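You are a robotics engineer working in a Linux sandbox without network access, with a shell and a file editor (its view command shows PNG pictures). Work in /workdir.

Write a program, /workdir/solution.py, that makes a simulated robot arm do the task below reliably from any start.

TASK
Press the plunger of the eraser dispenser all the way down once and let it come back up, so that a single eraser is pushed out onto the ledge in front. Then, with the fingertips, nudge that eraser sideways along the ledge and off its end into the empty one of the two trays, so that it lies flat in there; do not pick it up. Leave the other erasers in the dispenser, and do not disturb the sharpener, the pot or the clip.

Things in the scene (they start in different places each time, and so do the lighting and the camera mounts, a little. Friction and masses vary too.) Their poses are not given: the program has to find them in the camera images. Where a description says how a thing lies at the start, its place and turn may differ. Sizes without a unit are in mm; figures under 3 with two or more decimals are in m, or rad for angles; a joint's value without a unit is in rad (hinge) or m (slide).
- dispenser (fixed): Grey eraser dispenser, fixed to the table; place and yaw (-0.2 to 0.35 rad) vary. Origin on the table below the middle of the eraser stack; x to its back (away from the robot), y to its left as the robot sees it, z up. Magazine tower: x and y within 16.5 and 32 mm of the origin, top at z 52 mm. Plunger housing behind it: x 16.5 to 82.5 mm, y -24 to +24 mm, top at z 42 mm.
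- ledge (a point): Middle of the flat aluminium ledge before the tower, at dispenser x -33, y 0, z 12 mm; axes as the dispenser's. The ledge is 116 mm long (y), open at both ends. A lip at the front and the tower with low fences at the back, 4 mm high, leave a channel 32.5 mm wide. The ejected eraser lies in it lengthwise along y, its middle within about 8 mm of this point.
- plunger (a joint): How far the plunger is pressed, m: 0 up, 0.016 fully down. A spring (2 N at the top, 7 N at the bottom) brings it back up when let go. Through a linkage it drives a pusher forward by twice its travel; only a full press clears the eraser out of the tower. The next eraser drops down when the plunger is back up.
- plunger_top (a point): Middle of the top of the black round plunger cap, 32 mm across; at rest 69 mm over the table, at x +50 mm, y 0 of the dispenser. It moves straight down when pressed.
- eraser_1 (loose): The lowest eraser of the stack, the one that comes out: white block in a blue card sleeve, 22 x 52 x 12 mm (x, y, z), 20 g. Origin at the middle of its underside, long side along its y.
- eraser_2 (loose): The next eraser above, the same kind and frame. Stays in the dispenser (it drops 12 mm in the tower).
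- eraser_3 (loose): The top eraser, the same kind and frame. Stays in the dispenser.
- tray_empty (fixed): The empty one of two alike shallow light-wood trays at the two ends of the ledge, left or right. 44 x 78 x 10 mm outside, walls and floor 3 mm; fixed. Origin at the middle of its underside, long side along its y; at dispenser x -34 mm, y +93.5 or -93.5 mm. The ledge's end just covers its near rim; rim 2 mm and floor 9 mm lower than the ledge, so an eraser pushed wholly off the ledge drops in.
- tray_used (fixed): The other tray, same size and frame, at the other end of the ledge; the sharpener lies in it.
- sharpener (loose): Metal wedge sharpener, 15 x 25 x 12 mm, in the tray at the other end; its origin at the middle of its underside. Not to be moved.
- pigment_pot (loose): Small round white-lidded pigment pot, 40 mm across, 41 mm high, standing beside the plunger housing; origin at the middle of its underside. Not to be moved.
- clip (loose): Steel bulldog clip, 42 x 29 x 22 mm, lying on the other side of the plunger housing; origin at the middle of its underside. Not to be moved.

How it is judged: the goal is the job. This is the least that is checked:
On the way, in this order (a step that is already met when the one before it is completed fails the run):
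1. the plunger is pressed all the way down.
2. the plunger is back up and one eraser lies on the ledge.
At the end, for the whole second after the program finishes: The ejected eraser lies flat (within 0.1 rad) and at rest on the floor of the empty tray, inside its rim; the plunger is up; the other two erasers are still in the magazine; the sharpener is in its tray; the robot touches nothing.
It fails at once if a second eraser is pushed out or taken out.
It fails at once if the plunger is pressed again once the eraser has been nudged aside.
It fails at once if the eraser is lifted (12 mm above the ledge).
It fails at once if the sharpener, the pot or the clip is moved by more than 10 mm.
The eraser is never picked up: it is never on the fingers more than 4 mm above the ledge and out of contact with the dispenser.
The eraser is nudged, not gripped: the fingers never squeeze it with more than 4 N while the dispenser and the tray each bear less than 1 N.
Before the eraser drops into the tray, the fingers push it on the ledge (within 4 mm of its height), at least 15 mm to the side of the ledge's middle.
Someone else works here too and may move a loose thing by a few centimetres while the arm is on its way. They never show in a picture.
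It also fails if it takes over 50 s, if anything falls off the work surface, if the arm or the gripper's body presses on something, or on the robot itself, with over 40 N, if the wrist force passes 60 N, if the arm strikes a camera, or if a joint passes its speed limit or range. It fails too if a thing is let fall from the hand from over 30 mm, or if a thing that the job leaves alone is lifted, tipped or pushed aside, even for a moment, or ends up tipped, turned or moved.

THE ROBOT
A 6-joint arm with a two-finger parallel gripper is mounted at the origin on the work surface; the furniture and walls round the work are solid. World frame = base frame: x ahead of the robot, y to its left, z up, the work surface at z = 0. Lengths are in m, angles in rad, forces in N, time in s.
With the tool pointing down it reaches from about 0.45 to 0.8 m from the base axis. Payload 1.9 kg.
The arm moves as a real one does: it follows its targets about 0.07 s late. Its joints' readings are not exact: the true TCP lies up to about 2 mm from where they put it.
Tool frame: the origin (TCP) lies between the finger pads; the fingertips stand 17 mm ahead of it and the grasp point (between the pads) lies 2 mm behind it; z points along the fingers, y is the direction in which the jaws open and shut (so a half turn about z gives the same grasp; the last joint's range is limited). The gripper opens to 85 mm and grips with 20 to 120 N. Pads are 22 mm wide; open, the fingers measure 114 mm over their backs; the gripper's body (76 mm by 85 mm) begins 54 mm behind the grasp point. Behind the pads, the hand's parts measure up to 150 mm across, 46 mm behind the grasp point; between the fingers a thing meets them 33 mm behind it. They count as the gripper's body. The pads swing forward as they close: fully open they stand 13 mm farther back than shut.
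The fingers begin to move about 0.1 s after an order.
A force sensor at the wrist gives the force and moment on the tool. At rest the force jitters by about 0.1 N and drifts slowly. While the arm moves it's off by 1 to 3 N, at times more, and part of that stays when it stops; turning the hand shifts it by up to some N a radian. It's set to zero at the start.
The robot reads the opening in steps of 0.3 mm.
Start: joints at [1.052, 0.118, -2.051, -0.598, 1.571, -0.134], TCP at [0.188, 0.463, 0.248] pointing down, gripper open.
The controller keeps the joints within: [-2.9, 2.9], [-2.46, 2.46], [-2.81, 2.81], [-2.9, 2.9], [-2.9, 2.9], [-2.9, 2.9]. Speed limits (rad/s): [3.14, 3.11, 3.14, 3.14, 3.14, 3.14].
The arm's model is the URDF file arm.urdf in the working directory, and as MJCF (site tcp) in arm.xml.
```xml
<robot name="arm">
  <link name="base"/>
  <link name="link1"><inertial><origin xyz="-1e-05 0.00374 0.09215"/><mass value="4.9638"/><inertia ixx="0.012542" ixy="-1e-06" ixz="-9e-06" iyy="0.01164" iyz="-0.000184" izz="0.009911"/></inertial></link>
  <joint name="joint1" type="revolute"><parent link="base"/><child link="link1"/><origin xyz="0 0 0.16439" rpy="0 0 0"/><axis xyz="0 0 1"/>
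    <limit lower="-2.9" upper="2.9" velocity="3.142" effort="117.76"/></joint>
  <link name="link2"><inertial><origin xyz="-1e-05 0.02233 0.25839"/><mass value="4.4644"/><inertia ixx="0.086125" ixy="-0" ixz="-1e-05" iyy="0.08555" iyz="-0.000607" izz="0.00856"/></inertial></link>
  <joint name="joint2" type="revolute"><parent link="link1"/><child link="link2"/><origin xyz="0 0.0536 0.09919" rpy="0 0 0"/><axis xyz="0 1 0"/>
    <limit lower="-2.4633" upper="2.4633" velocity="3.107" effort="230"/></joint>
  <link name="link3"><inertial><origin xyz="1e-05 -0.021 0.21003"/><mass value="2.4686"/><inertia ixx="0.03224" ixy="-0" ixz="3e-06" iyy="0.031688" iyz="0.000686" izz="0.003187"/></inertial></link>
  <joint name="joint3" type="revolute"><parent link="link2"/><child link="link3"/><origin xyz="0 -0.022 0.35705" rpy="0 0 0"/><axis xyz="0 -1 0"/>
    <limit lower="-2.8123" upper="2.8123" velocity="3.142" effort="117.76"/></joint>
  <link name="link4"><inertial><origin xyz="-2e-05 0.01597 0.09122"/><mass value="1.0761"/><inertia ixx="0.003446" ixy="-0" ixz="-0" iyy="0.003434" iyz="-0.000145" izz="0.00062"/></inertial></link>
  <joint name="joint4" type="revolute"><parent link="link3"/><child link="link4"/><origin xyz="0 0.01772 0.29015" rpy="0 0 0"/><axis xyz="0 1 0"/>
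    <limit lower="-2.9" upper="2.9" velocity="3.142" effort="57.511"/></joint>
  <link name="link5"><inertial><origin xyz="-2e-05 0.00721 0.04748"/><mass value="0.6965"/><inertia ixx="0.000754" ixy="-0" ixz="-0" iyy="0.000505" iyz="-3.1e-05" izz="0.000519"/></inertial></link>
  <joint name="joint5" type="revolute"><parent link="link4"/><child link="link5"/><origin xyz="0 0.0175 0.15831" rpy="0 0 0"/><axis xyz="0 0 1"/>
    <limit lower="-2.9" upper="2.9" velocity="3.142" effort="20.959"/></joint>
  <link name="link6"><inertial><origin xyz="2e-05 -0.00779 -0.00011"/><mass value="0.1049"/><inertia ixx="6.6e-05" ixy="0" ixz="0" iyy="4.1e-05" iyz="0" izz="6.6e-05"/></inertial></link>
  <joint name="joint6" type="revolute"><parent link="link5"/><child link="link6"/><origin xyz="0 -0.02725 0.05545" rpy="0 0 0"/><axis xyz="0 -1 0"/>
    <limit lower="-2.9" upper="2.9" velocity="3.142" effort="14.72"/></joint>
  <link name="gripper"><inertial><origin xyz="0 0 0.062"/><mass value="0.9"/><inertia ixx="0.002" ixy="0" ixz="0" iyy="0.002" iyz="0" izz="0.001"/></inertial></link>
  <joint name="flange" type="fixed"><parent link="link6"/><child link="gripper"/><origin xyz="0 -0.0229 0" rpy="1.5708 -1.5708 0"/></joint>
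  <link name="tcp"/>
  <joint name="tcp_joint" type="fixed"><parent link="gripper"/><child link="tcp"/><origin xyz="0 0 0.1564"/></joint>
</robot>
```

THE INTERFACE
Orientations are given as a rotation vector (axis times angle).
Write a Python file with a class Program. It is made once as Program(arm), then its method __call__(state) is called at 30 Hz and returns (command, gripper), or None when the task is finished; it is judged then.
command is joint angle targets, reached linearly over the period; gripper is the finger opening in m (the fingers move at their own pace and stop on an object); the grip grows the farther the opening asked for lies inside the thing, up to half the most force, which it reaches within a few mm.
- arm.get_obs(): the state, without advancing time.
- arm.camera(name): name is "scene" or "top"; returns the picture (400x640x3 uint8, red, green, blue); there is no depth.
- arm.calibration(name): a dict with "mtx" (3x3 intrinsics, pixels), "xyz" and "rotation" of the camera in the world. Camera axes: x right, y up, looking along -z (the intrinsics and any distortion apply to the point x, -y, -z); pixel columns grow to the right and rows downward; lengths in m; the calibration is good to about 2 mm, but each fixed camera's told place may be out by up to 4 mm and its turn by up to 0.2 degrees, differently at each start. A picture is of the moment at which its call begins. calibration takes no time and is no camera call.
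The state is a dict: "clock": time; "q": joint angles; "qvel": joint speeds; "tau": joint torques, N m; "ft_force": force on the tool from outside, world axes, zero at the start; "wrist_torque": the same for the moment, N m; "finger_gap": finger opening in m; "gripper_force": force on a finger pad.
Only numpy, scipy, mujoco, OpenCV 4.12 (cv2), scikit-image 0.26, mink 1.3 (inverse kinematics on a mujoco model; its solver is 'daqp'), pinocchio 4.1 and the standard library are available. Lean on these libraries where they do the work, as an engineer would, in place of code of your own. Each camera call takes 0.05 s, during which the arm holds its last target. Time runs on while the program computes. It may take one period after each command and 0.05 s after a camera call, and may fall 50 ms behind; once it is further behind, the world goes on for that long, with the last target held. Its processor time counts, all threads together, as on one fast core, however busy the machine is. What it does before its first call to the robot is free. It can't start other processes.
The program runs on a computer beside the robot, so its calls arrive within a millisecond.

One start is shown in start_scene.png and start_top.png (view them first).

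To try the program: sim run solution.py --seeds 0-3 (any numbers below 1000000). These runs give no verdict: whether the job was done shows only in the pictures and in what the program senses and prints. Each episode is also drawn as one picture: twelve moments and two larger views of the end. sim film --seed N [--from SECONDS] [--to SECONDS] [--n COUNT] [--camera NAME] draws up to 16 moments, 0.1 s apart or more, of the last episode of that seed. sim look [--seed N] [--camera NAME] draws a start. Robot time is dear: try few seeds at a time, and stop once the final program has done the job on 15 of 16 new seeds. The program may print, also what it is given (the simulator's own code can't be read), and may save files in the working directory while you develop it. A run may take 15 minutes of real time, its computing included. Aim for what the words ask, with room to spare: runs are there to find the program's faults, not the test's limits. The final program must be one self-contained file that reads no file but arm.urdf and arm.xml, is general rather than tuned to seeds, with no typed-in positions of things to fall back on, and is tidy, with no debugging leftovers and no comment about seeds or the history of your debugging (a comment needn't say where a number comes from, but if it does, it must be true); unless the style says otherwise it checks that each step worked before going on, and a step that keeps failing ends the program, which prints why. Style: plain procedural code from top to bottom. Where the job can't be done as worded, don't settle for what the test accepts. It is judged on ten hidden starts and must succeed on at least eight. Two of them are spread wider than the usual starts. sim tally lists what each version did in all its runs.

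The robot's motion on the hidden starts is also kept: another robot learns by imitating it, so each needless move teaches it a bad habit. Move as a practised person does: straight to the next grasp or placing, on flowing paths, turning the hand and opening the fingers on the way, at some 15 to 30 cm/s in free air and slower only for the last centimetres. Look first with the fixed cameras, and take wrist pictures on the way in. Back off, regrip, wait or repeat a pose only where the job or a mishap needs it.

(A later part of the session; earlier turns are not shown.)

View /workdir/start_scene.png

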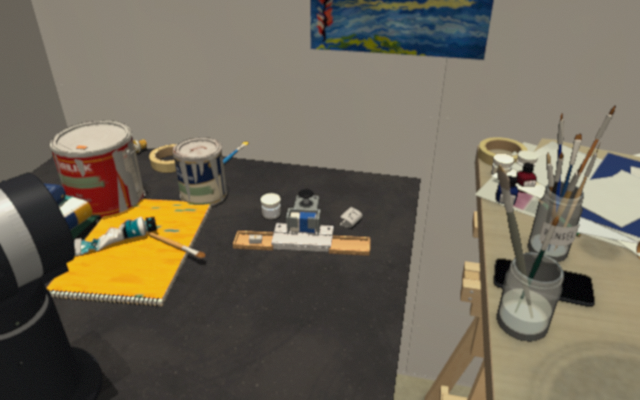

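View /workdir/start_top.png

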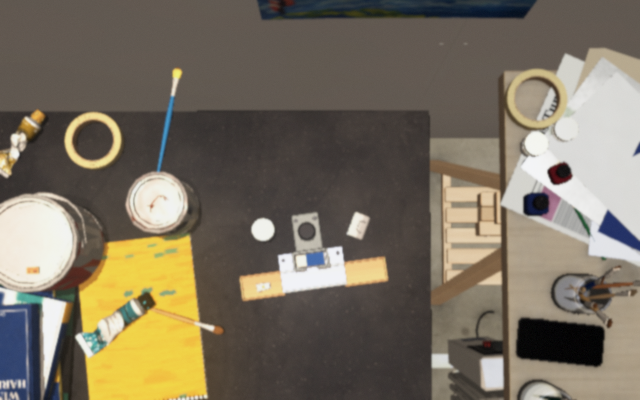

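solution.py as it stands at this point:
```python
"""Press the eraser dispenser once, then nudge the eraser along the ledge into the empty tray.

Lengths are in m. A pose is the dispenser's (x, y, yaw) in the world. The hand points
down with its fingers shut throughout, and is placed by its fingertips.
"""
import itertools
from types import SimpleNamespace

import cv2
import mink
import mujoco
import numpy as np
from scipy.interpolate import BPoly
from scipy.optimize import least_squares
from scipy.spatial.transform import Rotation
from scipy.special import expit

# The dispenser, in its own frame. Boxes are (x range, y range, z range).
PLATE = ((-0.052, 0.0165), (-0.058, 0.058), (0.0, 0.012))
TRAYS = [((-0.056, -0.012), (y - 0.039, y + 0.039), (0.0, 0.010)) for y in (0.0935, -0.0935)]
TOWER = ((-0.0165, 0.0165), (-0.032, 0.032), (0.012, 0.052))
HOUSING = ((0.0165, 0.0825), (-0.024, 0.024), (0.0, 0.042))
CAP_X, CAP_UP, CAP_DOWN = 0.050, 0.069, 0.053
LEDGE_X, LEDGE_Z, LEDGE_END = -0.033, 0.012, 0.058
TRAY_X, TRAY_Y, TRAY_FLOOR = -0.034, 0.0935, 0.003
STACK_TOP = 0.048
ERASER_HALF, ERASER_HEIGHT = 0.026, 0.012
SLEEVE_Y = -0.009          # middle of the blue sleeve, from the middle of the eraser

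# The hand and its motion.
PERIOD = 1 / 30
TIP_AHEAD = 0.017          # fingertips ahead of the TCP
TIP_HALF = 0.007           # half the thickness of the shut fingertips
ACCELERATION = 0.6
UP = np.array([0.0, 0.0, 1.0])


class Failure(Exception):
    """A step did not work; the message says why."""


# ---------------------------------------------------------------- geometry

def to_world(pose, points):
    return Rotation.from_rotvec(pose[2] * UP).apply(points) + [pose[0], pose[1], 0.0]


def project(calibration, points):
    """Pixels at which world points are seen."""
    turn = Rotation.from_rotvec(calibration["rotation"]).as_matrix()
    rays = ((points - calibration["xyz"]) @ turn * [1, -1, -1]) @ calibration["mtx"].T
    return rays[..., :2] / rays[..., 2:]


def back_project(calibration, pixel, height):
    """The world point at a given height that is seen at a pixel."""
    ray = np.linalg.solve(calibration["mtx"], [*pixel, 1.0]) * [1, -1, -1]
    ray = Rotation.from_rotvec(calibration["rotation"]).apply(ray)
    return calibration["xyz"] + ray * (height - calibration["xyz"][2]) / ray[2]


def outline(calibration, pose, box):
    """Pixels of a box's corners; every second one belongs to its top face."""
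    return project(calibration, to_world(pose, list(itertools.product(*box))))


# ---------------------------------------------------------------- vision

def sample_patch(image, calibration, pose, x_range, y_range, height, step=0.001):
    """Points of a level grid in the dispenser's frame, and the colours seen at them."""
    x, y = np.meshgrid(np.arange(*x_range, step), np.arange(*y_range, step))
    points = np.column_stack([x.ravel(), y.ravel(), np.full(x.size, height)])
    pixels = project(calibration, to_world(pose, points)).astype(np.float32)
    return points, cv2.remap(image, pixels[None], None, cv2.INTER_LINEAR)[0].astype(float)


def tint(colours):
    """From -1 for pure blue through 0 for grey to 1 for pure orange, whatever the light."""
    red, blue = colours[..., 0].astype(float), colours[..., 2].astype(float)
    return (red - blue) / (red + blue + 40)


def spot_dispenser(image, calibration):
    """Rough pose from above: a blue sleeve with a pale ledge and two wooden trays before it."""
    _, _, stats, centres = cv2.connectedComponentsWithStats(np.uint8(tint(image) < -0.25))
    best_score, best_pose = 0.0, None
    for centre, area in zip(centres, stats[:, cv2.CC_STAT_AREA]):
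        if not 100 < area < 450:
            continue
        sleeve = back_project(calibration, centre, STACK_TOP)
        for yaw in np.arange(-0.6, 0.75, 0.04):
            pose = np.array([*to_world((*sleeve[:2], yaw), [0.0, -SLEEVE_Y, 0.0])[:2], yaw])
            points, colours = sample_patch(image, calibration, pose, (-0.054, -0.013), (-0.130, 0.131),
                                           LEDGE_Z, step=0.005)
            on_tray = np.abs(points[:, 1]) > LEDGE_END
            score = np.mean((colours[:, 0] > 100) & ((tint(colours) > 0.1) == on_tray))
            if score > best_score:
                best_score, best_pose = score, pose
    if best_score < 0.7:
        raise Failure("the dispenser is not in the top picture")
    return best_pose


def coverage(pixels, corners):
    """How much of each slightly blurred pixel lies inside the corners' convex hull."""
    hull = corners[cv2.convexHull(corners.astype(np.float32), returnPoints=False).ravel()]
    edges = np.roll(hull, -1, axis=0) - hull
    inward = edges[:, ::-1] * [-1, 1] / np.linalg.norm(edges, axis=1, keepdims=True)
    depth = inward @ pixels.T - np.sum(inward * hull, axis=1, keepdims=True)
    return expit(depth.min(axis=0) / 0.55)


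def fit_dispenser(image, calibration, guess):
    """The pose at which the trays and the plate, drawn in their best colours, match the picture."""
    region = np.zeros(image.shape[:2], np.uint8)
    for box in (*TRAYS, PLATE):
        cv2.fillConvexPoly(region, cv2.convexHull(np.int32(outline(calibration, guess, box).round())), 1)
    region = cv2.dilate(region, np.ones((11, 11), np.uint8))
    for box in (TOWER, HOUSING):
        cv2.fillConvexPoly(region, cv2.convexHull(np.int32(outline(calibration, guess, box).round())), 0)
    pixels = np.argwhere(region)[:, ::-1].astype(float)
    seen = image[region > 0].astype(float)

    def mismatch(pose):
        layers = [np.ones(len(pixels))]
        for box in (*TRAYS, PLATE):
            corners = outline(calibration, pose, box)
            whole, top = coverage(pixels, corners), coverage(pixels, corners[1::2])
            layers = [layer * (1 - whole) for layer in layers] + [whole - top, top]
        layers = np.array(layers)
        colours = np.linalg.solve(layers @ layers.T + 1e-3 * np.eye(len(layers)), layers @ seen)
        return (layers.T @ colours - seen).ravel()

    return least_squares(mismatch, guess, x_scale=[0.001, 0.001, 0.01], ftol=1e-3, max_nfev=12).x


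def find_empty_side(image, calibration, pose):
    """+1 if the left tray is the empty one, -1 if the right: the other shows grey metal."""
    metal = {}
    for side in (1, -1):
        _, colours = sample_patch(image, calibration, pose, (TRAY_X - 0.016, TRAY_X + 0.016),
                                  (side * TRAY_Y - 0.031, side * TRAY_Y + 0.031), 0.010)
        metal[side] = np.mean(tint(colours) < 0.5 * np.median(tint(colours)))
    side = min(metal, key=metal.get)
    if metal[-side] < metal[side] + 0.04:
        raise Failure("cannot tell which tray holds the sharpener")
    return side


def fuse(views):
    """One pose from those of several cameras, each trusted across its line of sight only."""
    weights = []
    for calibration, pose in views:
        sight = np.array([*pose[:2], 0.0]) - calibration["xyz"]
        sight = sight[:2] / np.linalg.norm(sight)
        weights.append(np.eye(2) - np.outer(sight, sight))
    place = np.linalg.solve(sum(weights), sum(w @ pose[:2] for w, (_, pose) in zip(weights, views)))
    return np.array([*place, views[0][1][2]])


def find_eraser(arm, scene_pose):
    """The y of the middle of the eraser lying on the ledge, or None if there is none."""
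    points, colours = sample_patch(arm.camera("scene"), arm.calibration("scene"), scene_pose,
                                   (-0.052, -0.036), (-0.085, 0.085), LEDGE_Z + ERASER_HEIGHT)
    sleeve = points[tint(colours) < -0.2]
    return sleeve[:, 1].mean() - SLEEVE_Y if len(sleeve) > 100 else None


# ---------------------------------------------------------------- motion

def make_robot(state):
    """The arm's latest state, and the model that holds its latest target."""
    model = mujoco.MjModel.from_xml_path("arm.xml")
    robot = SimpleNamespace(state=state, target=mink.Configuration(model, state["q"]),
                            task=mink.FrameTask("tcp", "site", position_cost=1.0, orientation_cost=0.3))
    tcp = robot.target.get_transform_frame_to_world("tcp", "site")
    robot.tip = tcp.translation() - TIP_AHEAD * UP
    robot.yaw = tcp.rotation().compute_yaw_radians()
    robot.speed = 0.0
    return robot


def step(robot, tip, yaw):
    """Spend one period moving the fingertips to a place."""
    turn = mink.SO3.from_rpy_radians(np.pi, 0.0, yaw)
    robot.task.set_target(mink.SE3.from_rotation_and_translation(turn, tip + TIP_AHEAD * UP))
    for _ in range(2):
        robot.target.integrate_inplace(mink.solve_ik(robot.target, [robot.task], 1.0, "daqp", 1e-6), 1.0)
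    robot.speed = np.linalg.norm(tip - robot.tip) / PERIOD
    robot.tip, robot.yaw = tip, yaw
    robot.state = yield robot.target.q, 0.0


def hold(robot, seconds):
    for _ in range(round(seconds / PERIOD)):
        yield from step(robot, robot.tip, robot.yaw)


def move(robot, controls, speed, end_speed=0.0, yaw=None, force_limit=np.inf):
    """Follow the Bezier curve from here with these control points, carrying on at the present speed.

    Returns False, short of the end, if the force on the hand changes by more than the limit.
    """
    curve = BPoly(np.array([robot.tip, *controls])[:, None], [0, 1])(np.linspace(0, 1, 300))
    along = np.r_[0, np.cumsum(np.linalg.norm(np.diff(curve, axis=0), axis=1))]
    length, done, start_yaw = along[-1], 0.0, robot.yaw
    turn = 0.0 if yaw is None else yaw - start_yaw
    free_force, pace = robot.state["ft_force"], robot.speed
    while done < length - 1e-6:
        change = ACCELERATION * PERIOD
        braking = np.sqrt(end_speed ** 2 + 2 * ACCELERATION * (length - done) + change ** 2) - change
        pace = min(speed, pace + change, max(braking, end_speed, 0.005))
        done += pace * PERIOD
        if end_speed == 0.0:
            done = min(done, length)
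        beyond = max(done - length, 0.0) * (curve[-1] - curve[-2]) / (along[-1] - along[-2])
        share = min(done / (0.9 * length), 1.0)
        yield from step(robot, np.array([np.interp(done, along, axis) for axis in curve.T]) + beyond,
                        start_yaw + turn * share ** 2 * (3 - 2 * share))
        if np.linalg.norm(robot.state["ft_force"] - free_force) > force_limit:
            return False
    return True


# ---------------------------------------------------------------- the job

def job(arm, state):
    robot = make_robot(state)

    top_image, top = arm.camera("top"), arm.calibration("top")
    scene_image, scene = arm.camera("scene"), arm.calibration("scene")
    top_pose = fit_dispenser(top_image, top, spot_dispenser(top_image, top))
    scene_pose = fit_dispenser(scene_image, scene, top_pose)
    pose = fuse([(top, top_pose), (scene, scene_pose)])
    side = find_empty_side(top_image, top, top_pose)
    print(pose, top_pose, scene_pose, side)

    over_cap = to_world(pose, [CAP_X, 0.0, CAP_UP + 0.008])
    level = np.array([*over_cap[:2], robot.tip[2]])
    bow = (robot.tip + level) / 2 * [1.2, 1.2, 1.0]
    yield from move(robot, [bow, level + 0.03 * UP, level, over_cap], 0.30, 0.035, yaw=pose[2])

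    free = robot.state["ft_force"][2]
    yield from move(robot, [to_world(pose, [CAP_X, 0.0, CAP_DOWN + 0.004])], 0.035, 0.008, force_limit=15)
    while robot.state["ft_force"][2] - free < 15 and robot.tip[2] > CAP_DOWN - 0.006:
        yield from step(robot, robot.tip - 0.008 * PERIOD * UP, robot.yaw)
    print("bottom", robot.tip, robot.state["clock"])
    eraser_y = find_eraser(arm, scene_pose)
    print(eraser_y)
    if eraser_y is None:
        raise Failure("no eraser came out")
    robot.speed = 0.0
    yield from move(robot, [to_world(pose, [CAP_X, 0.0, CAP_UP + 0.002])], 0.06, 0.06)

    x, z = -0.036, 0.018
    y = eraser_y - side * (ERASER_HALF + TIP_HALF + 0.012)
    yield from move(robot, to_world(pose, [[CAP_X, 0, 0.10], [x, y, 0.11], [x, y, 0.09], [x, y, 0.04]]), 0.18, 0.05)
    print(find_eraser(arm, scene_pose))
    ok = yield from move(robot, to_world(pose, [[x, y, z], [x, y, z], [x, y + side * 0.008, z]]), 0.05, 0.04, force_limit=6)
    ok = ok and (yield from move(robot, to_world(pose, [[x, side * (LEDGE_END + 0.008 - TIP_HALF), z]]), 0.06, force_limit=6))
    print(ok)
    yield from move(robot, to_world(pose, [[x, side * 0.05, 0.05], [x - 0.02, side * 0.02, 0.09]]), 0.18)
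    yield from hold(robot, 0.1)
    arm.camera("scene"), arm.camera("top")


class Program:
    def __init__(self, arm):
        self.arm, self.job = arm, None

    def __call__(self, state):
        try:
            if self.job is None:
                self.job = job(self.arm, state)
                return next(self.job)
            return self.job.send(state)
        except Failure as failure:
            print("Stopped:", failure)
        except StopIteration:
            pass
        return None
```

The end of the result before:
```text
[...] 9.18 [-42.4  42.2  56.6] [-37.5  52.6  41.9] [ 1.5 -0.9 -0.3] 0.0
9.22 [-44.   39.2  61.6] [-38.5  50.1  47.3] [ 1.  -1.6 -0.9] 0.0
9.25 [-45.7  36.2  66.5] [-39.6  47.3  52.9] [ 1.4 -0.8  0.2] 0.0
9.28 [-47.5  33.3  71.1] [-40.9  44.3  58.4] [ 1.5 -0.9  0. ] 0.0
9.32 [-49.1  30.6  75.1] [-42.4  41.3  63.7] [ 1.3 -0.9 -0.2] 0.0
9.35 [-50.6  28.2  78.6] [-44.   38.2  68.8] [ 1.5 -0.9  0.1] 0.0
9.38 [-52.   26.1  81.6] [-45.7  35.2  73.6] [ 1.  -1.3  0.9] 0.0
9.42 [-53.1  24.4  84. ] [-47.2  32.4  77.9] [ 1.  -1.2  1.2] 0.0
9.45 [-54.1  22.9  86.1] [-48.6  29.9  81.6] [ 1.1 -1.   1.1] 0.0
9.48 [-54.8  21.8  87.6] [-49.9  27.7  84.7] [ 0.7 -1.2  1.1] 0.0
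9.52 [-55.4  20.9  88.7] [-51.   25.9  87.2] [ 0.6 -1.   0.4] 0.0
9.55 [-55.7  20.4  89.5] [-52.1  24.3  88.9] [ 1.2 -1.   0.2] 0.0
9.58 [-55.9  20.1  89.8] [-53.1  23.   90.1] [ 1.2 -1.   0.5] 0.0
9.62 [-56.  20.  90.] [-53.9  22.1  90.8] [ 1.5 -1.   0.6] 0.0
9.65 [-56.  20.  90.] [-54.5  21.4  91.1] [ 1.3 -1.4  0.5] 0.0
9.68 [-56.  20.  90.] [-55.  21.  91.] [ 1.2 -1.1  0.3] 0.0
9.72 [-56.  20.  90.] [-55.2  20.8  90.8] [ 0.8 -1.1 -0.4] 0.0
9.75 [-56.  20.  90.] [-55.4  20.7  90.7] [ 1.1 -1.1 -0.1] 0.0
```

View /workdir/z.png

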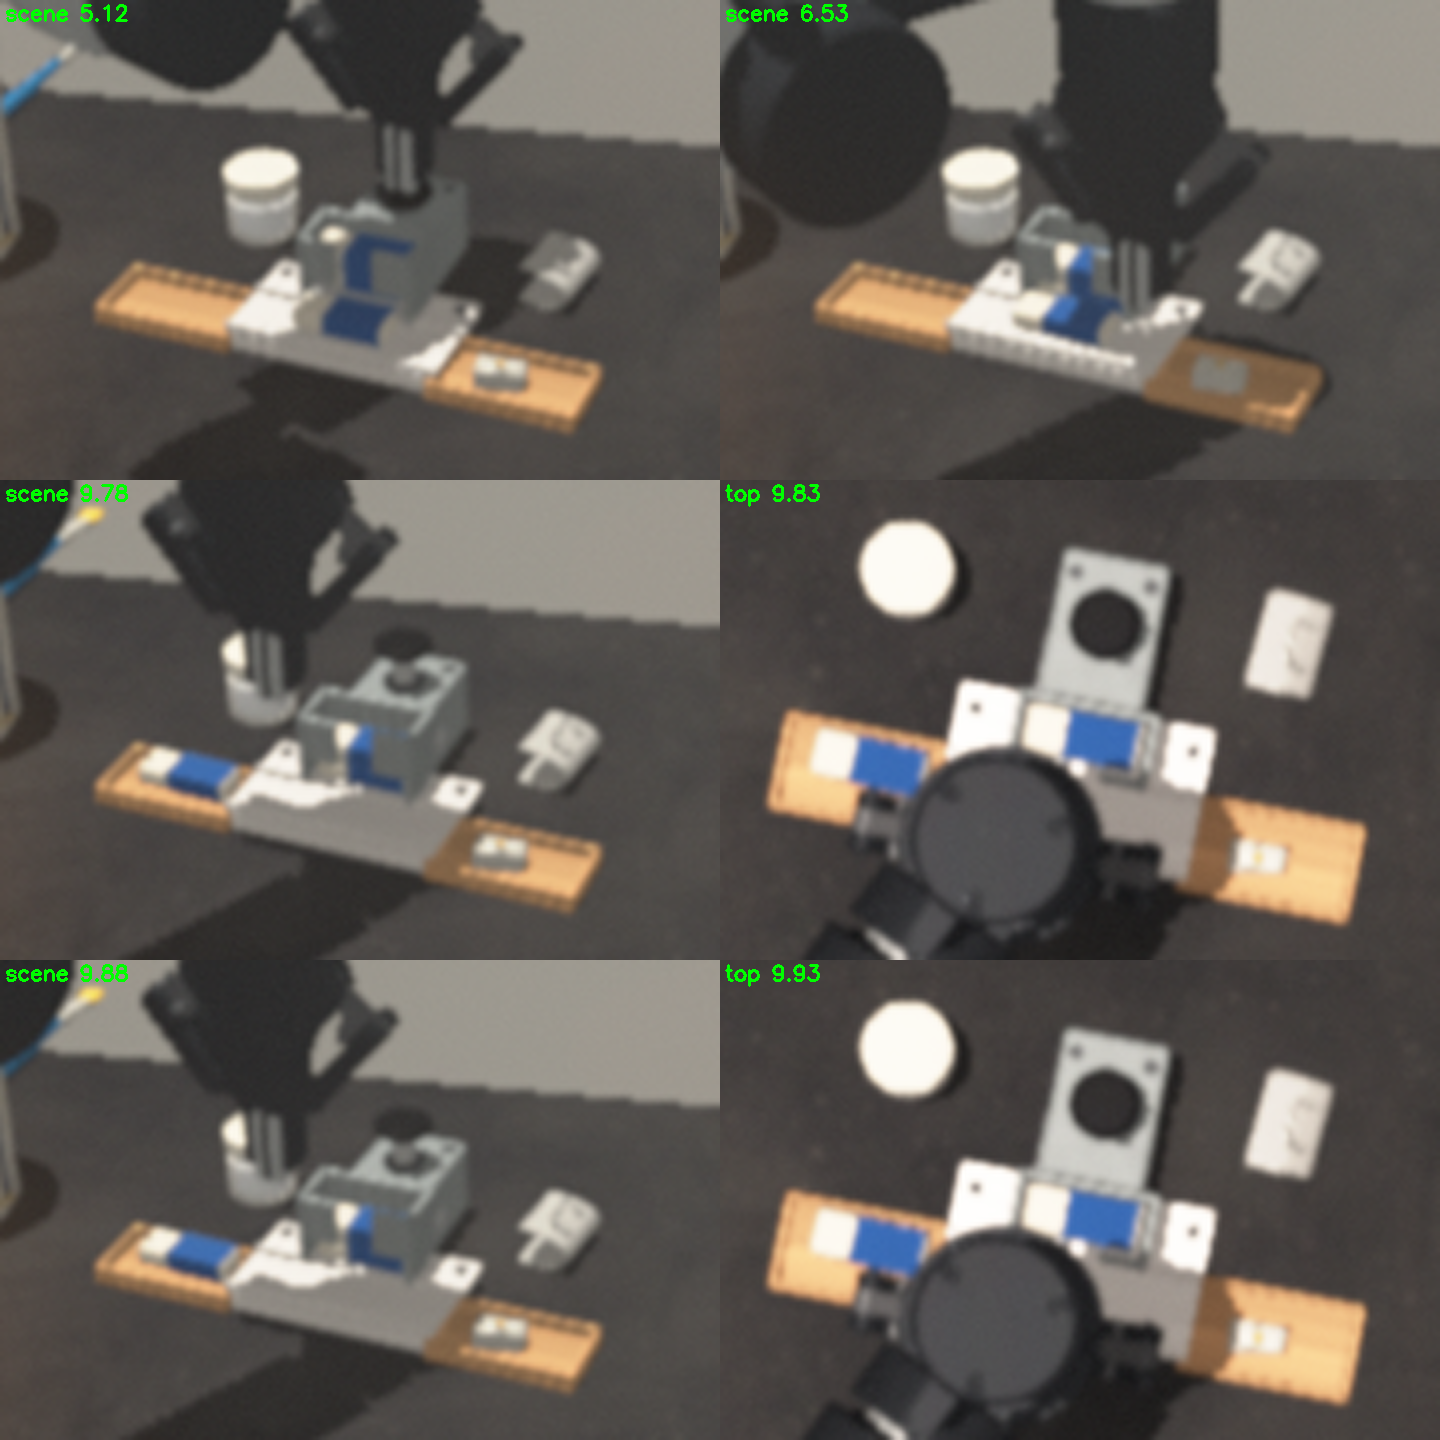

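```bash
cd /workdir; python - <<'E'
s=open('solution.py').read()
s=s[:s.index('def find_eraser')]
s=s.replace('''TIP_HALF = 0.007           # half the thickness of the shut fingertips
ACCELERATION = 0.6
''','''TIP_HALF = 0.008           # half the thickness of the shut fingertips
ACCELERATION = 0.6
CREEP = 0.007              # speed at which the plunger meets its stop
STOP_FORCE = 12.0          # well over the plunger's spring
BUMP_FORCE = 7.0           # far more than sliding an eraser takes
PUSH_X = -0.035            # a little before the ledge's middle, for room beside the tower
PUSH_Z = 0.018             # above the lip and the fences, below the eraser's top
HOVER_Z = 0.040
RUN_UP = 0.011             # room left between the fingertips and the eraser on the way down
TRIES = 3
''')
s=s.replace('''TRAY_X, TRAY_Y, TRAY_FLOOR = -0.034, 0.0935, 0.003
''','''TRAY_X, TRAY_Y, TRAY_FLOOR = -0.034, 0.0935, 0.003
TRAY_INSIDE = np.array([0.019, 0.036])      # half sizes within the rim
''')
s=s.replace('''ERASER_HALF, ERASER_HEIGHT = 0.026, 0.012
''','''ERASER_HALF_WIDTH, ERASER_HALF_LENGTH, ERASER_HEIGHT = 0.011, 0.026, 0.012
''')
s=s.replace("tint(image) < -0.25","is_blue(image)")
s=s.replace('''def spot_dispenser''','''def is_blue(colours):
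    return tint(colours) < -0.2


def spot_dispenser''')
s+='''def survey(arm):
    """The dispenser's pose, its pose as each camera has it, and the side of the empty tray."""
    top_image, top = arm.camera("top"), arm.calibration("top")
    scene_image, scene = arm.camera("scene"), arm.calibration("scene")
    top_pose = fit_dispenser(top_image, top, spot_dispenser(top_image, top))
    scene_pose = fit_dispenser(scene_image, scene, top_pose)
    pose = fuse([(top, top_pose), (scene, scene_pose)])
    return pose, top_pose, scene_pose, find_empty_side(top_image, top, top_pose)


def eraser_on_ledge(image, calibration, pose):
    """From the front: the y of the middle of the eraser on the ledge, or None if there is none."""
    points, colours = sample_patch(image, calibration, pose, (-0.052, -0.036), (-0.120, 0.120),
                                   LEDGE_Z + ERASER_HEIGHT)
    sleeve = points[is_blue(colours)]
    return sleeve[:, 1].mean() - SLEEVE_Y if len(sleeve) > 100 else None


def stack_has_dropped(image, calibration, pose):
    """From the front: the top sleeve has left its place, as it does once the plunger is back up."""
    _, colours = sample_patch(image, calibration, pose, (-0.001, 0.009), (-0.020, 0.002), STACK_TOP)
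    return is_blue(colours).mean() < 0.4


def eraser_in_tray(image, calibration, pose, side):
    """From above: the eraser shows its broad face and lies wholly within the tray's rim."""
    middle = np.array([TRAY_X, side * TRAY_Y])
    points, colours = sample_patch(image, calibration, pose, middle[0] + [-0.035, 0.035],
                                   middle[1] + [-0.055, 0.055], TRAY_FLOOR + ERASER_HEIGHT)
    sleeve = points[is_blue(colours), :2]
    if len(sleeve) < 450:
        return False
    across, along = np.linalg.eigh(np.cov(sleeve.T))[1].T
    centre = sleeve.mean(axis=0) - SLEEVE_Y * along * np.sign(along[1])
    reach = ERASER_HALF_WIDTH * np.abs(across) + ERASER_HALF_LENGTH * np.abs(along)
    return bool(np.all(np.abs(centre - middle) + reach < TRAY_INSIDE + 0.0015))


# ---------------------------------------------------------------- motion

def fingertips(configuration):
    return configuration.get_transform_frame_to_world("tcp", "site").apply(TIP_AHEAD * UP)


def make_robot(state):
    """The arm's latest state, and its latest target: joints, fingertips, their velocity and yaw."""
    model = mujoco.MjModel.from_xml_path("arm.xml")
    target = mink.Configuration(model, state["q"])
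    return SimpleNamespace(
        state=state, model=model, target=target, tip=fingertips(target), velocity=np.zeros(3),
        yaw=target.get_transform_frame_to_world("tcp", "site").rotation().compute_yaw_radians(),
        task=mink.FrameTask("tcp", "site", position_cost=1.0, orientation_cost=0.3))


def measured_tip(robot):
    return fingertips(mink.Configuration(robot.model, robot.state["q"]))


def step(robot, tip, yaw):
    """Spend one period moving the fingertips to a place."""
    turn = mink.SO3.from_rpy_radians(np.pi, 0.0, yaw)
    robot.task.set_target(mink.SE3.from_rotation_and_translation(turn, tip + TIP_AHEAD * UP))
    for _ in range(2):
        robot.target.integrate_inplace(mink.solve_ik(robot.target, [robot.task], 1.0, "daqp", 1e-6), 1.0)
    robot.tip, robot.yaw, robot.velocity = tip, yaw, (tip - robot.tip) / PERIOD
    robot.state = yield robot.target.q, 0.0


def wait(robot, seconds):
    for _ in range(round(seconds / PERIOD)):
        yield from step(robot, robot.tip, robot.yaw)


def move(robot, controls, speed, end_speed=0.0, yaw=None, until=None):
    """Follow the Bezier curve from here with these control points, carrying on from the last move.

    Returns True if it broke off because until(force on the hand) came true.
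    """
    curve = BPoly(np.array([robot.tip, *controls])[:, None], [0, 1])(np.linspace(0, 1, 400))
    gaps = np.linalg.norm(np.diff(curve, axis=0), axis=1)
    heading = np.diff(curve, axis=0) / gaps[:, None]
    along = np.r_[0.0, np.cumsum(gaps)]

    # Squared speeds: capped in the bends, then by the room to speed up and to brake.
    bend = np.linalg.norm(np.diff(heading, axis=0), axis=1) / gaps[1:]
    squares = np.r_[max(robot.velocity @ heading[0], 0.0) ** 2,
                    np.minimum(speed ** 2, ACCELERATION / (bend + 1e-9)), end_speed ** 2]
    gain = 2 * ACCELERATION * along
    squares = np.minimum.accumulate(squares - gain) + gain
    squares = np.minimum.accumulate((squares + gain)[::-1])[::-1] - gain
    speeds = np.sqrt(np.maximum(squares, 0.0))
    times = np.r_[0.0, np.cumsum(2 * gaps / (speeds[1:] + speeds[:-1]))]

    start_yaw, turn = robot.yaw, 0.0 if yaw is None else yaw - robot.yaw
    for share in np.linspace(0, 1, max(round(times[-1] / PERIOD), 1) + 1)[1:]:
        tip = np.array([np.interp(share * times[-1], times, axis) for axis in curve.T])
        turned = min(share / 0.85, 1.0)
        yield from step(robot, tip, start_yaw + turn * turned ** 2 * (3 - 2 * turned))
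        if until and until(robot.state["ft_force"]):
            return True
    return False


# ---------------------------------------------------------------- the job

def reach_plunger(robot, pose):
    """Swing round the base at the starting height, over the clutter, and come down above the cap."""
    over_cap = to_world(pose, [CAP_X, 0.0, CAP_UP + 0.008])
    high = np.array([*over_cap[:2], robot.tip[2]])
    bow = (robot.tip + high) / 2 * [1.25, 1.25, 1.0]
    yield from move(robot, [bow, high, high, over_cap], 0.29, 0.035, yaw=pose[2])


def press_plunger(robot, pose):
    """Press to the stop and let go. Returns by how much the arm overstates its height."""
    free = robot.state["ft_force"][2]

    def at_stop(force):
        return force[2] - free > STOP_FORCE

    felt = yield from move(robot, [to_world(pose, [CAP_X, 0.0, CAP_DOWN + 0.003])], 0.035, CREEP, until=at_stop)
    if not felt:
        felt = yield from move(robot, [robot.tip - 0.009 * UP], CREEP, CREEP, until=at_stop)
    height_error = measured_tip(robot)[2] - CAP_DOWN
    yield from move(robot, [to_world(pose, [CAP_X, 0.0, CAP_UP + 0.014])], 0.06, 0.06)
    if not felt or abs(height_error) > 0.004:
        raise Failure("the plunger's stop was not felt at the end of its travel")
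    return height_error


def confirm_ejection(arm, robot, scene_pose):
    """See that the plunger is up and an eraser is out. Returns the eraser's y."""
    for _ in range(TRIES):
        view = arm.camera("scene"), arm.calibration("scene"), scene_pose
        eraser_y = eraser_on_ledge(*view)
        if eraser_y is not None and stack_has_dropped(*view):
            return eraser_y
        yield from wait(robot, 0.3)
    raise Failure("no eraser lies on the ledge" if eraser_y is None else "the plunger did not come back up")


def hover_behind_eraser(arm, robot, place, scene_pose, side, x, eraser_y):
    """Hop to above the ledge behind the eraser, and look again in case it was moved. Returns the hand's y."""
    behind = side * (ERASER_HALF_LENGTH + RUN_UP + TIP_HALF)
    y = eraser_y - behind
    high = place(x, y, CAP_UP + 0.025)
    yield from move(robot, [robot.tip + 0.02 * UP, high, high, place(x, y, HOVER_Z)], 0.20, 0.05)
    for _ in range(TRIES):
        eraser_y = eraser_on_ledge(arm.camera("scene"), arm.calibration("scene"), scene_pose)
        if eraser_y is None:
            raise Failure("the eraser is no longer on the ledge")
        if abs(eraser_y - behind - y) < 0.004:
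            return y
        y = eraser_y - behind
        yield from move(robot, [place(x, y, HOVER_Z)], 0.15)
    raise Failure("the eraser does not stay in place")


def push_eraser(robot, place, side, x, y):
    """Curve down behind the eraser and slide it off the ledge's end. Returns False after a bump."""
    free = robot.state["ft_force"]

    def bump(force):
        return np.linalg.norm(force - free) > BUMP_FORCE

    low = PUSH_Z + 0.0015      # the hand sags a little as it turns from descending to pushing
    corner = place(x, y, low)
    end = place(x, side * (LEDGE_END + 0.009 - TIP_HALF), PUSH_Z)
    legs = [([corner, corner, place(x, y + side * 0.006, low)], 0.05, 0.03),
            ([place(x, y + side * (RUN_UP + 0.002), low)], 0.03, 0.03),
            ([end], 0.07, 0.0)]
    for controls, speed, end_speed in legs:
        if (yield from move(robot, controls, speed, end_speed, until=bump)):
            yield from step(robot, measured_tip(robot), robot.yaw)
            return False
    return True


def withdraw(robot, place, side):
    """Lift the hand back and away, out of the top camera's view of the tray."""
    lift = robot.tip + 0.04 * UP - 0.01 * side * (place(0, 1, 0) - place(0, 0, 0))
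    yield from move(robot, [lift, place(LEDGE_X - 0.035, side * 0.010, 0.080)], 0.20)
    yield from wait(robot, 0.1)


def job(arm, state):
    robot = make_robot(state)
    pose, top_pose, scene_pose, side = survey(arm)

    yield from reach_plunger(robot, pose)
    height_error = yield from press_plunger(robot, pose)
    eraser_y = yield from confirm_ejection(arm, robot, scene_pose)

    def place(x, y, z):
        return to_world(pose, [x, y, z + height_error])

    x = PUSH_X
    for _ in range(TRIES):
        y = yield from hover_behind_eraser(arm, robot, place, scene_pose, side, x, eraser_y)
        if not (yield from push_eraser(robot, place, side, x, y)):
            print("The fingers bumped into something; backing off.")
            x -= 0.004
        yield from withdraw(robot, place, side)
        if eraser_in_tray(arm.camera("top"), arm.calibration("top"), top_pose, side):
            print("The eraser lies in the", "left" if side > 0 else "right", "tray.")
            return
        eraser_y = eraser_on_ledge(arm.camera("scene"), arm.calibration("scene"), scene_pose)
        if eraser_y is None or side * eraser_y > LEDGE_END + ERASER_HALF_LENGTH + 0.004:
            raise Failure("the eraser has left the ledge but does not lie within the tray's rim")
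    raise Failure("the eraser could not be pushed off the ledge")


class Program:
    def __init__(self, arm):
        self.arm, self.job = arm, None

    def __call__(self, state):
        try:
            if self.job is None:
                self.job = job(self.arm, state)
                return next(self.job)
            return self.job.send(state)
        except Failure as failure:
            print("Stopped:", failure)
        except StopIteration:
            pass
        return None
'''
open('solution.py','w').write(s)
E
cat > summ.py <<'E'
import pickle,glob,sys,numpy as np,mujoco,cv2
from solution import *
np.set_printoptions(precision=1,suppress=True,linewidth=200)
m=mujoco.MjModel.from_xml_path('arm.xml');d=mujoco.MjData(m)
def fk(q):
    d.qpos[:]=q;mujoco.mj_kinematics(m,d);return d.site_xpos[0]+d.site_xmat[0].reshape(3,3)[:,2]*.017
rows=[]
for f in sorted(glob.glob('data/r_*'))[-int(sys.argv[1]):]:
    log,pics=pickle.load(open(f,'rb'))
    tp=fit_dispenser(*pics[0][2:],spot_dispenser(*pics[0][2:]));sp=fit_dispenser(*pics[1][2:],tp);pose=fuse([(pics[0][3],tp),(pics[1][3],sp)])
    side=find_empty_side(*pics[0][2:],tp)
    R=Rotation.from_rotvec([0,0,pose[2]]).as_matrix()
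    W=np.array([fk(s['q']) for s,_ in log]);P=(W-[pose[0],pose[1],0])@R*1e3;F=np.array([s['ft_force'] for s,_ in log])@R;T=np.array([s['clock'] for s,_ in log])
    press=(T<pics[2][0]);zb=P[press,2].min()
    push=(P[:,2]<23)&(P[:,0]<0)
    i0=np.searchsorted(T,pics[3][0])
    pts,col=sample_patch(*pics[-1][2:],tp,(-.07,0),(side*.0935-.055,side*.0935+.055),.015);sl=pts[is_blue(col),:2]
    al=np.linalg.eigh(np.cov(sl.T))[1][:,1] if len(sl)>9 else [0,1]
    _,c2=sample_patch(*pics[2][2:],sp,(-0.001,0.009),(-0.020,0.002),STACK_TOP);_,c1=sample_patch(*pics[1][2:],sp,(-0.001,0.009),(-0.020,0.002),STACK_TOP)
    print(f[-10:-4],'pose',pose*1e3,'sc-top',(sp-tp)*1e3,'side',side,'zb %.1f'%zb,'Fpress %.0f'%F[press,2].max(),'minr %.2f'%np.hypot(W[:,0],W[:,1]).min())
    print('    ey',np.array([eraser_on_ledge(*p[2:],sp) or np.nan for p in pics[2:4]])*1e3,'stack %.2f %.2f'%(is_blue(c1).mean(),is_blue(c2).mean()),
      'pushz',np.array([P[push,2].min(),np.median(P[push,2])])-zb+53 if push.any() else None,'Fpush %.1f'%np.linalg.norm(F[push]-F[i0],axis=1).max() if push.any() else '','sleeve n',len(sl),'centre',(sl.mean(0)+[0,.009])*1e3,'yaw %.2f'%np.arctan(al[0]/al[1]))
    ims=[]
    for t,n,im,cal in (pics[2],pics[3],pics[-2],pics[-1]):
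        c=project(cal,to_world(pose,[-.01,0,.02])).astype(int);o=c-[85,50]
        ims.append(cv2.putText(cv2.resize(im[o[1]:o[1]+95,o[0]:o[0]+170],None,fx=2.8,fy=2.8,interpolation=cv2.INTER_CUBIC),'%s %s %.2f'%(f[-10:-4],n,t),(5,15),0,.5,(0,255,0),1))
    rows.append(np.hstack(ims))
cv2.imwrite('z.png',np.vstack(rows)[:,:,::-1])
E
cat solution.py wrap.txt > dev.py; sim run dev.py --seeds 1-4; python summ.py 4
```

View /workdir/z.png

```text
seed 1: ran (11.3 s, 0.08 s of it while the program computed)
  peaks (forces smoothed over 0.04 s; joint_speed as a share of its limit): {'wrist_N': 17.02, 'joint_speed': 0.25}
  printed:
    The eraser lies in the right tray.
    data/r_1799215252981.pkl
seed 2: ran (11.42 s, 0.07 s of it while the program computed)
  peaks (forces smoothed over 0.04 s; joint_speed as a share of its limit): {'wrist_N': 17.73, 'joint_speed': 0.27}
  printed:
    The eraser lies in the right tray.
    data/r_1799215256289.pkl
seed 3: ran (11.09 s, 0.11 s of it while the program computed)
  peaks (forces smoothed over 0.04 s; joint_speed as a share of its limit): {'wrist_N': 17.57, 'joint_speed': 0.23}
  printed:
    The eraser lies in the left tray.
    data/r_1799215253194.pkl
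seed 4: ran (11.29 s, 0.26 s of it while the program computed)
  peaks (forces smoothed over 0.04 s; joint_speed as a share of its limit): {'wrist_N': 18.68, 'joint_speed': 0.24}
  printed:
    Stopped: the eraser has left the ledge but does not lie within the tray's rim
    data/r_1799215260369.pkl
seed 1 drawn, picture: /workdir/pics/film_9_1.png
seed 2 drawn, picture: /workdir/pics/film_9_2.png
seed 3 drawn, picture: /workdir/pics/film_9_3.png
seed 4 drawn, picture: /workdir/pics/film_9_4.png
4 run
252981 pose [ 547.5 -284.7  321.3] sc-top [ 3.2 -4.8 -5.2] side -1 zb 53.6 Fpress 15 minr 0.43
    ey [1.5 1.5] stack 0.90 0.00 pushz [17.6 18.8] Fpush 3.0 sleeve n 482 centre [-29.1 -86.3] yaw -0.01
253194 pose [ 531.7 -218.   122. ] sc-top [0.5 4.8 9.2] side 1 zb 53.6 Fpress 15 minr 0.44
    ey [0.1 0.3] stack 1.00 0.00 pushz [17.1 18.6] Fpush 2.1 sleeve n 486 centre [-29.   90.1] yaw 0.06
256289 pose [ 584.3 -285.8 -152.5] sc-top [ -7.9   2.4 -12.6] side -1 zb 53.6 Fpress 15 minr 0.44
    ey [-1.8 -2.2] stack 1.00 0.00 pushz [17.2 18.7] Fpush 1.9 sleeve n 480 centre [-30.2 -86.6] yaw -0.03
260369 pose [ 493.6 -221.5 -159.3] sc-top [ 2.7  0.6 -1.6] side -1 zb 53.5 Fpress 16 minr 0.42
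    ey [-1.4 -1.2] stack 1.00 0.00 pushz [17.5 18.8] Fpush 2.5 sleeve n 603 centre [-24.1 -85.2] yaw -0.23
```

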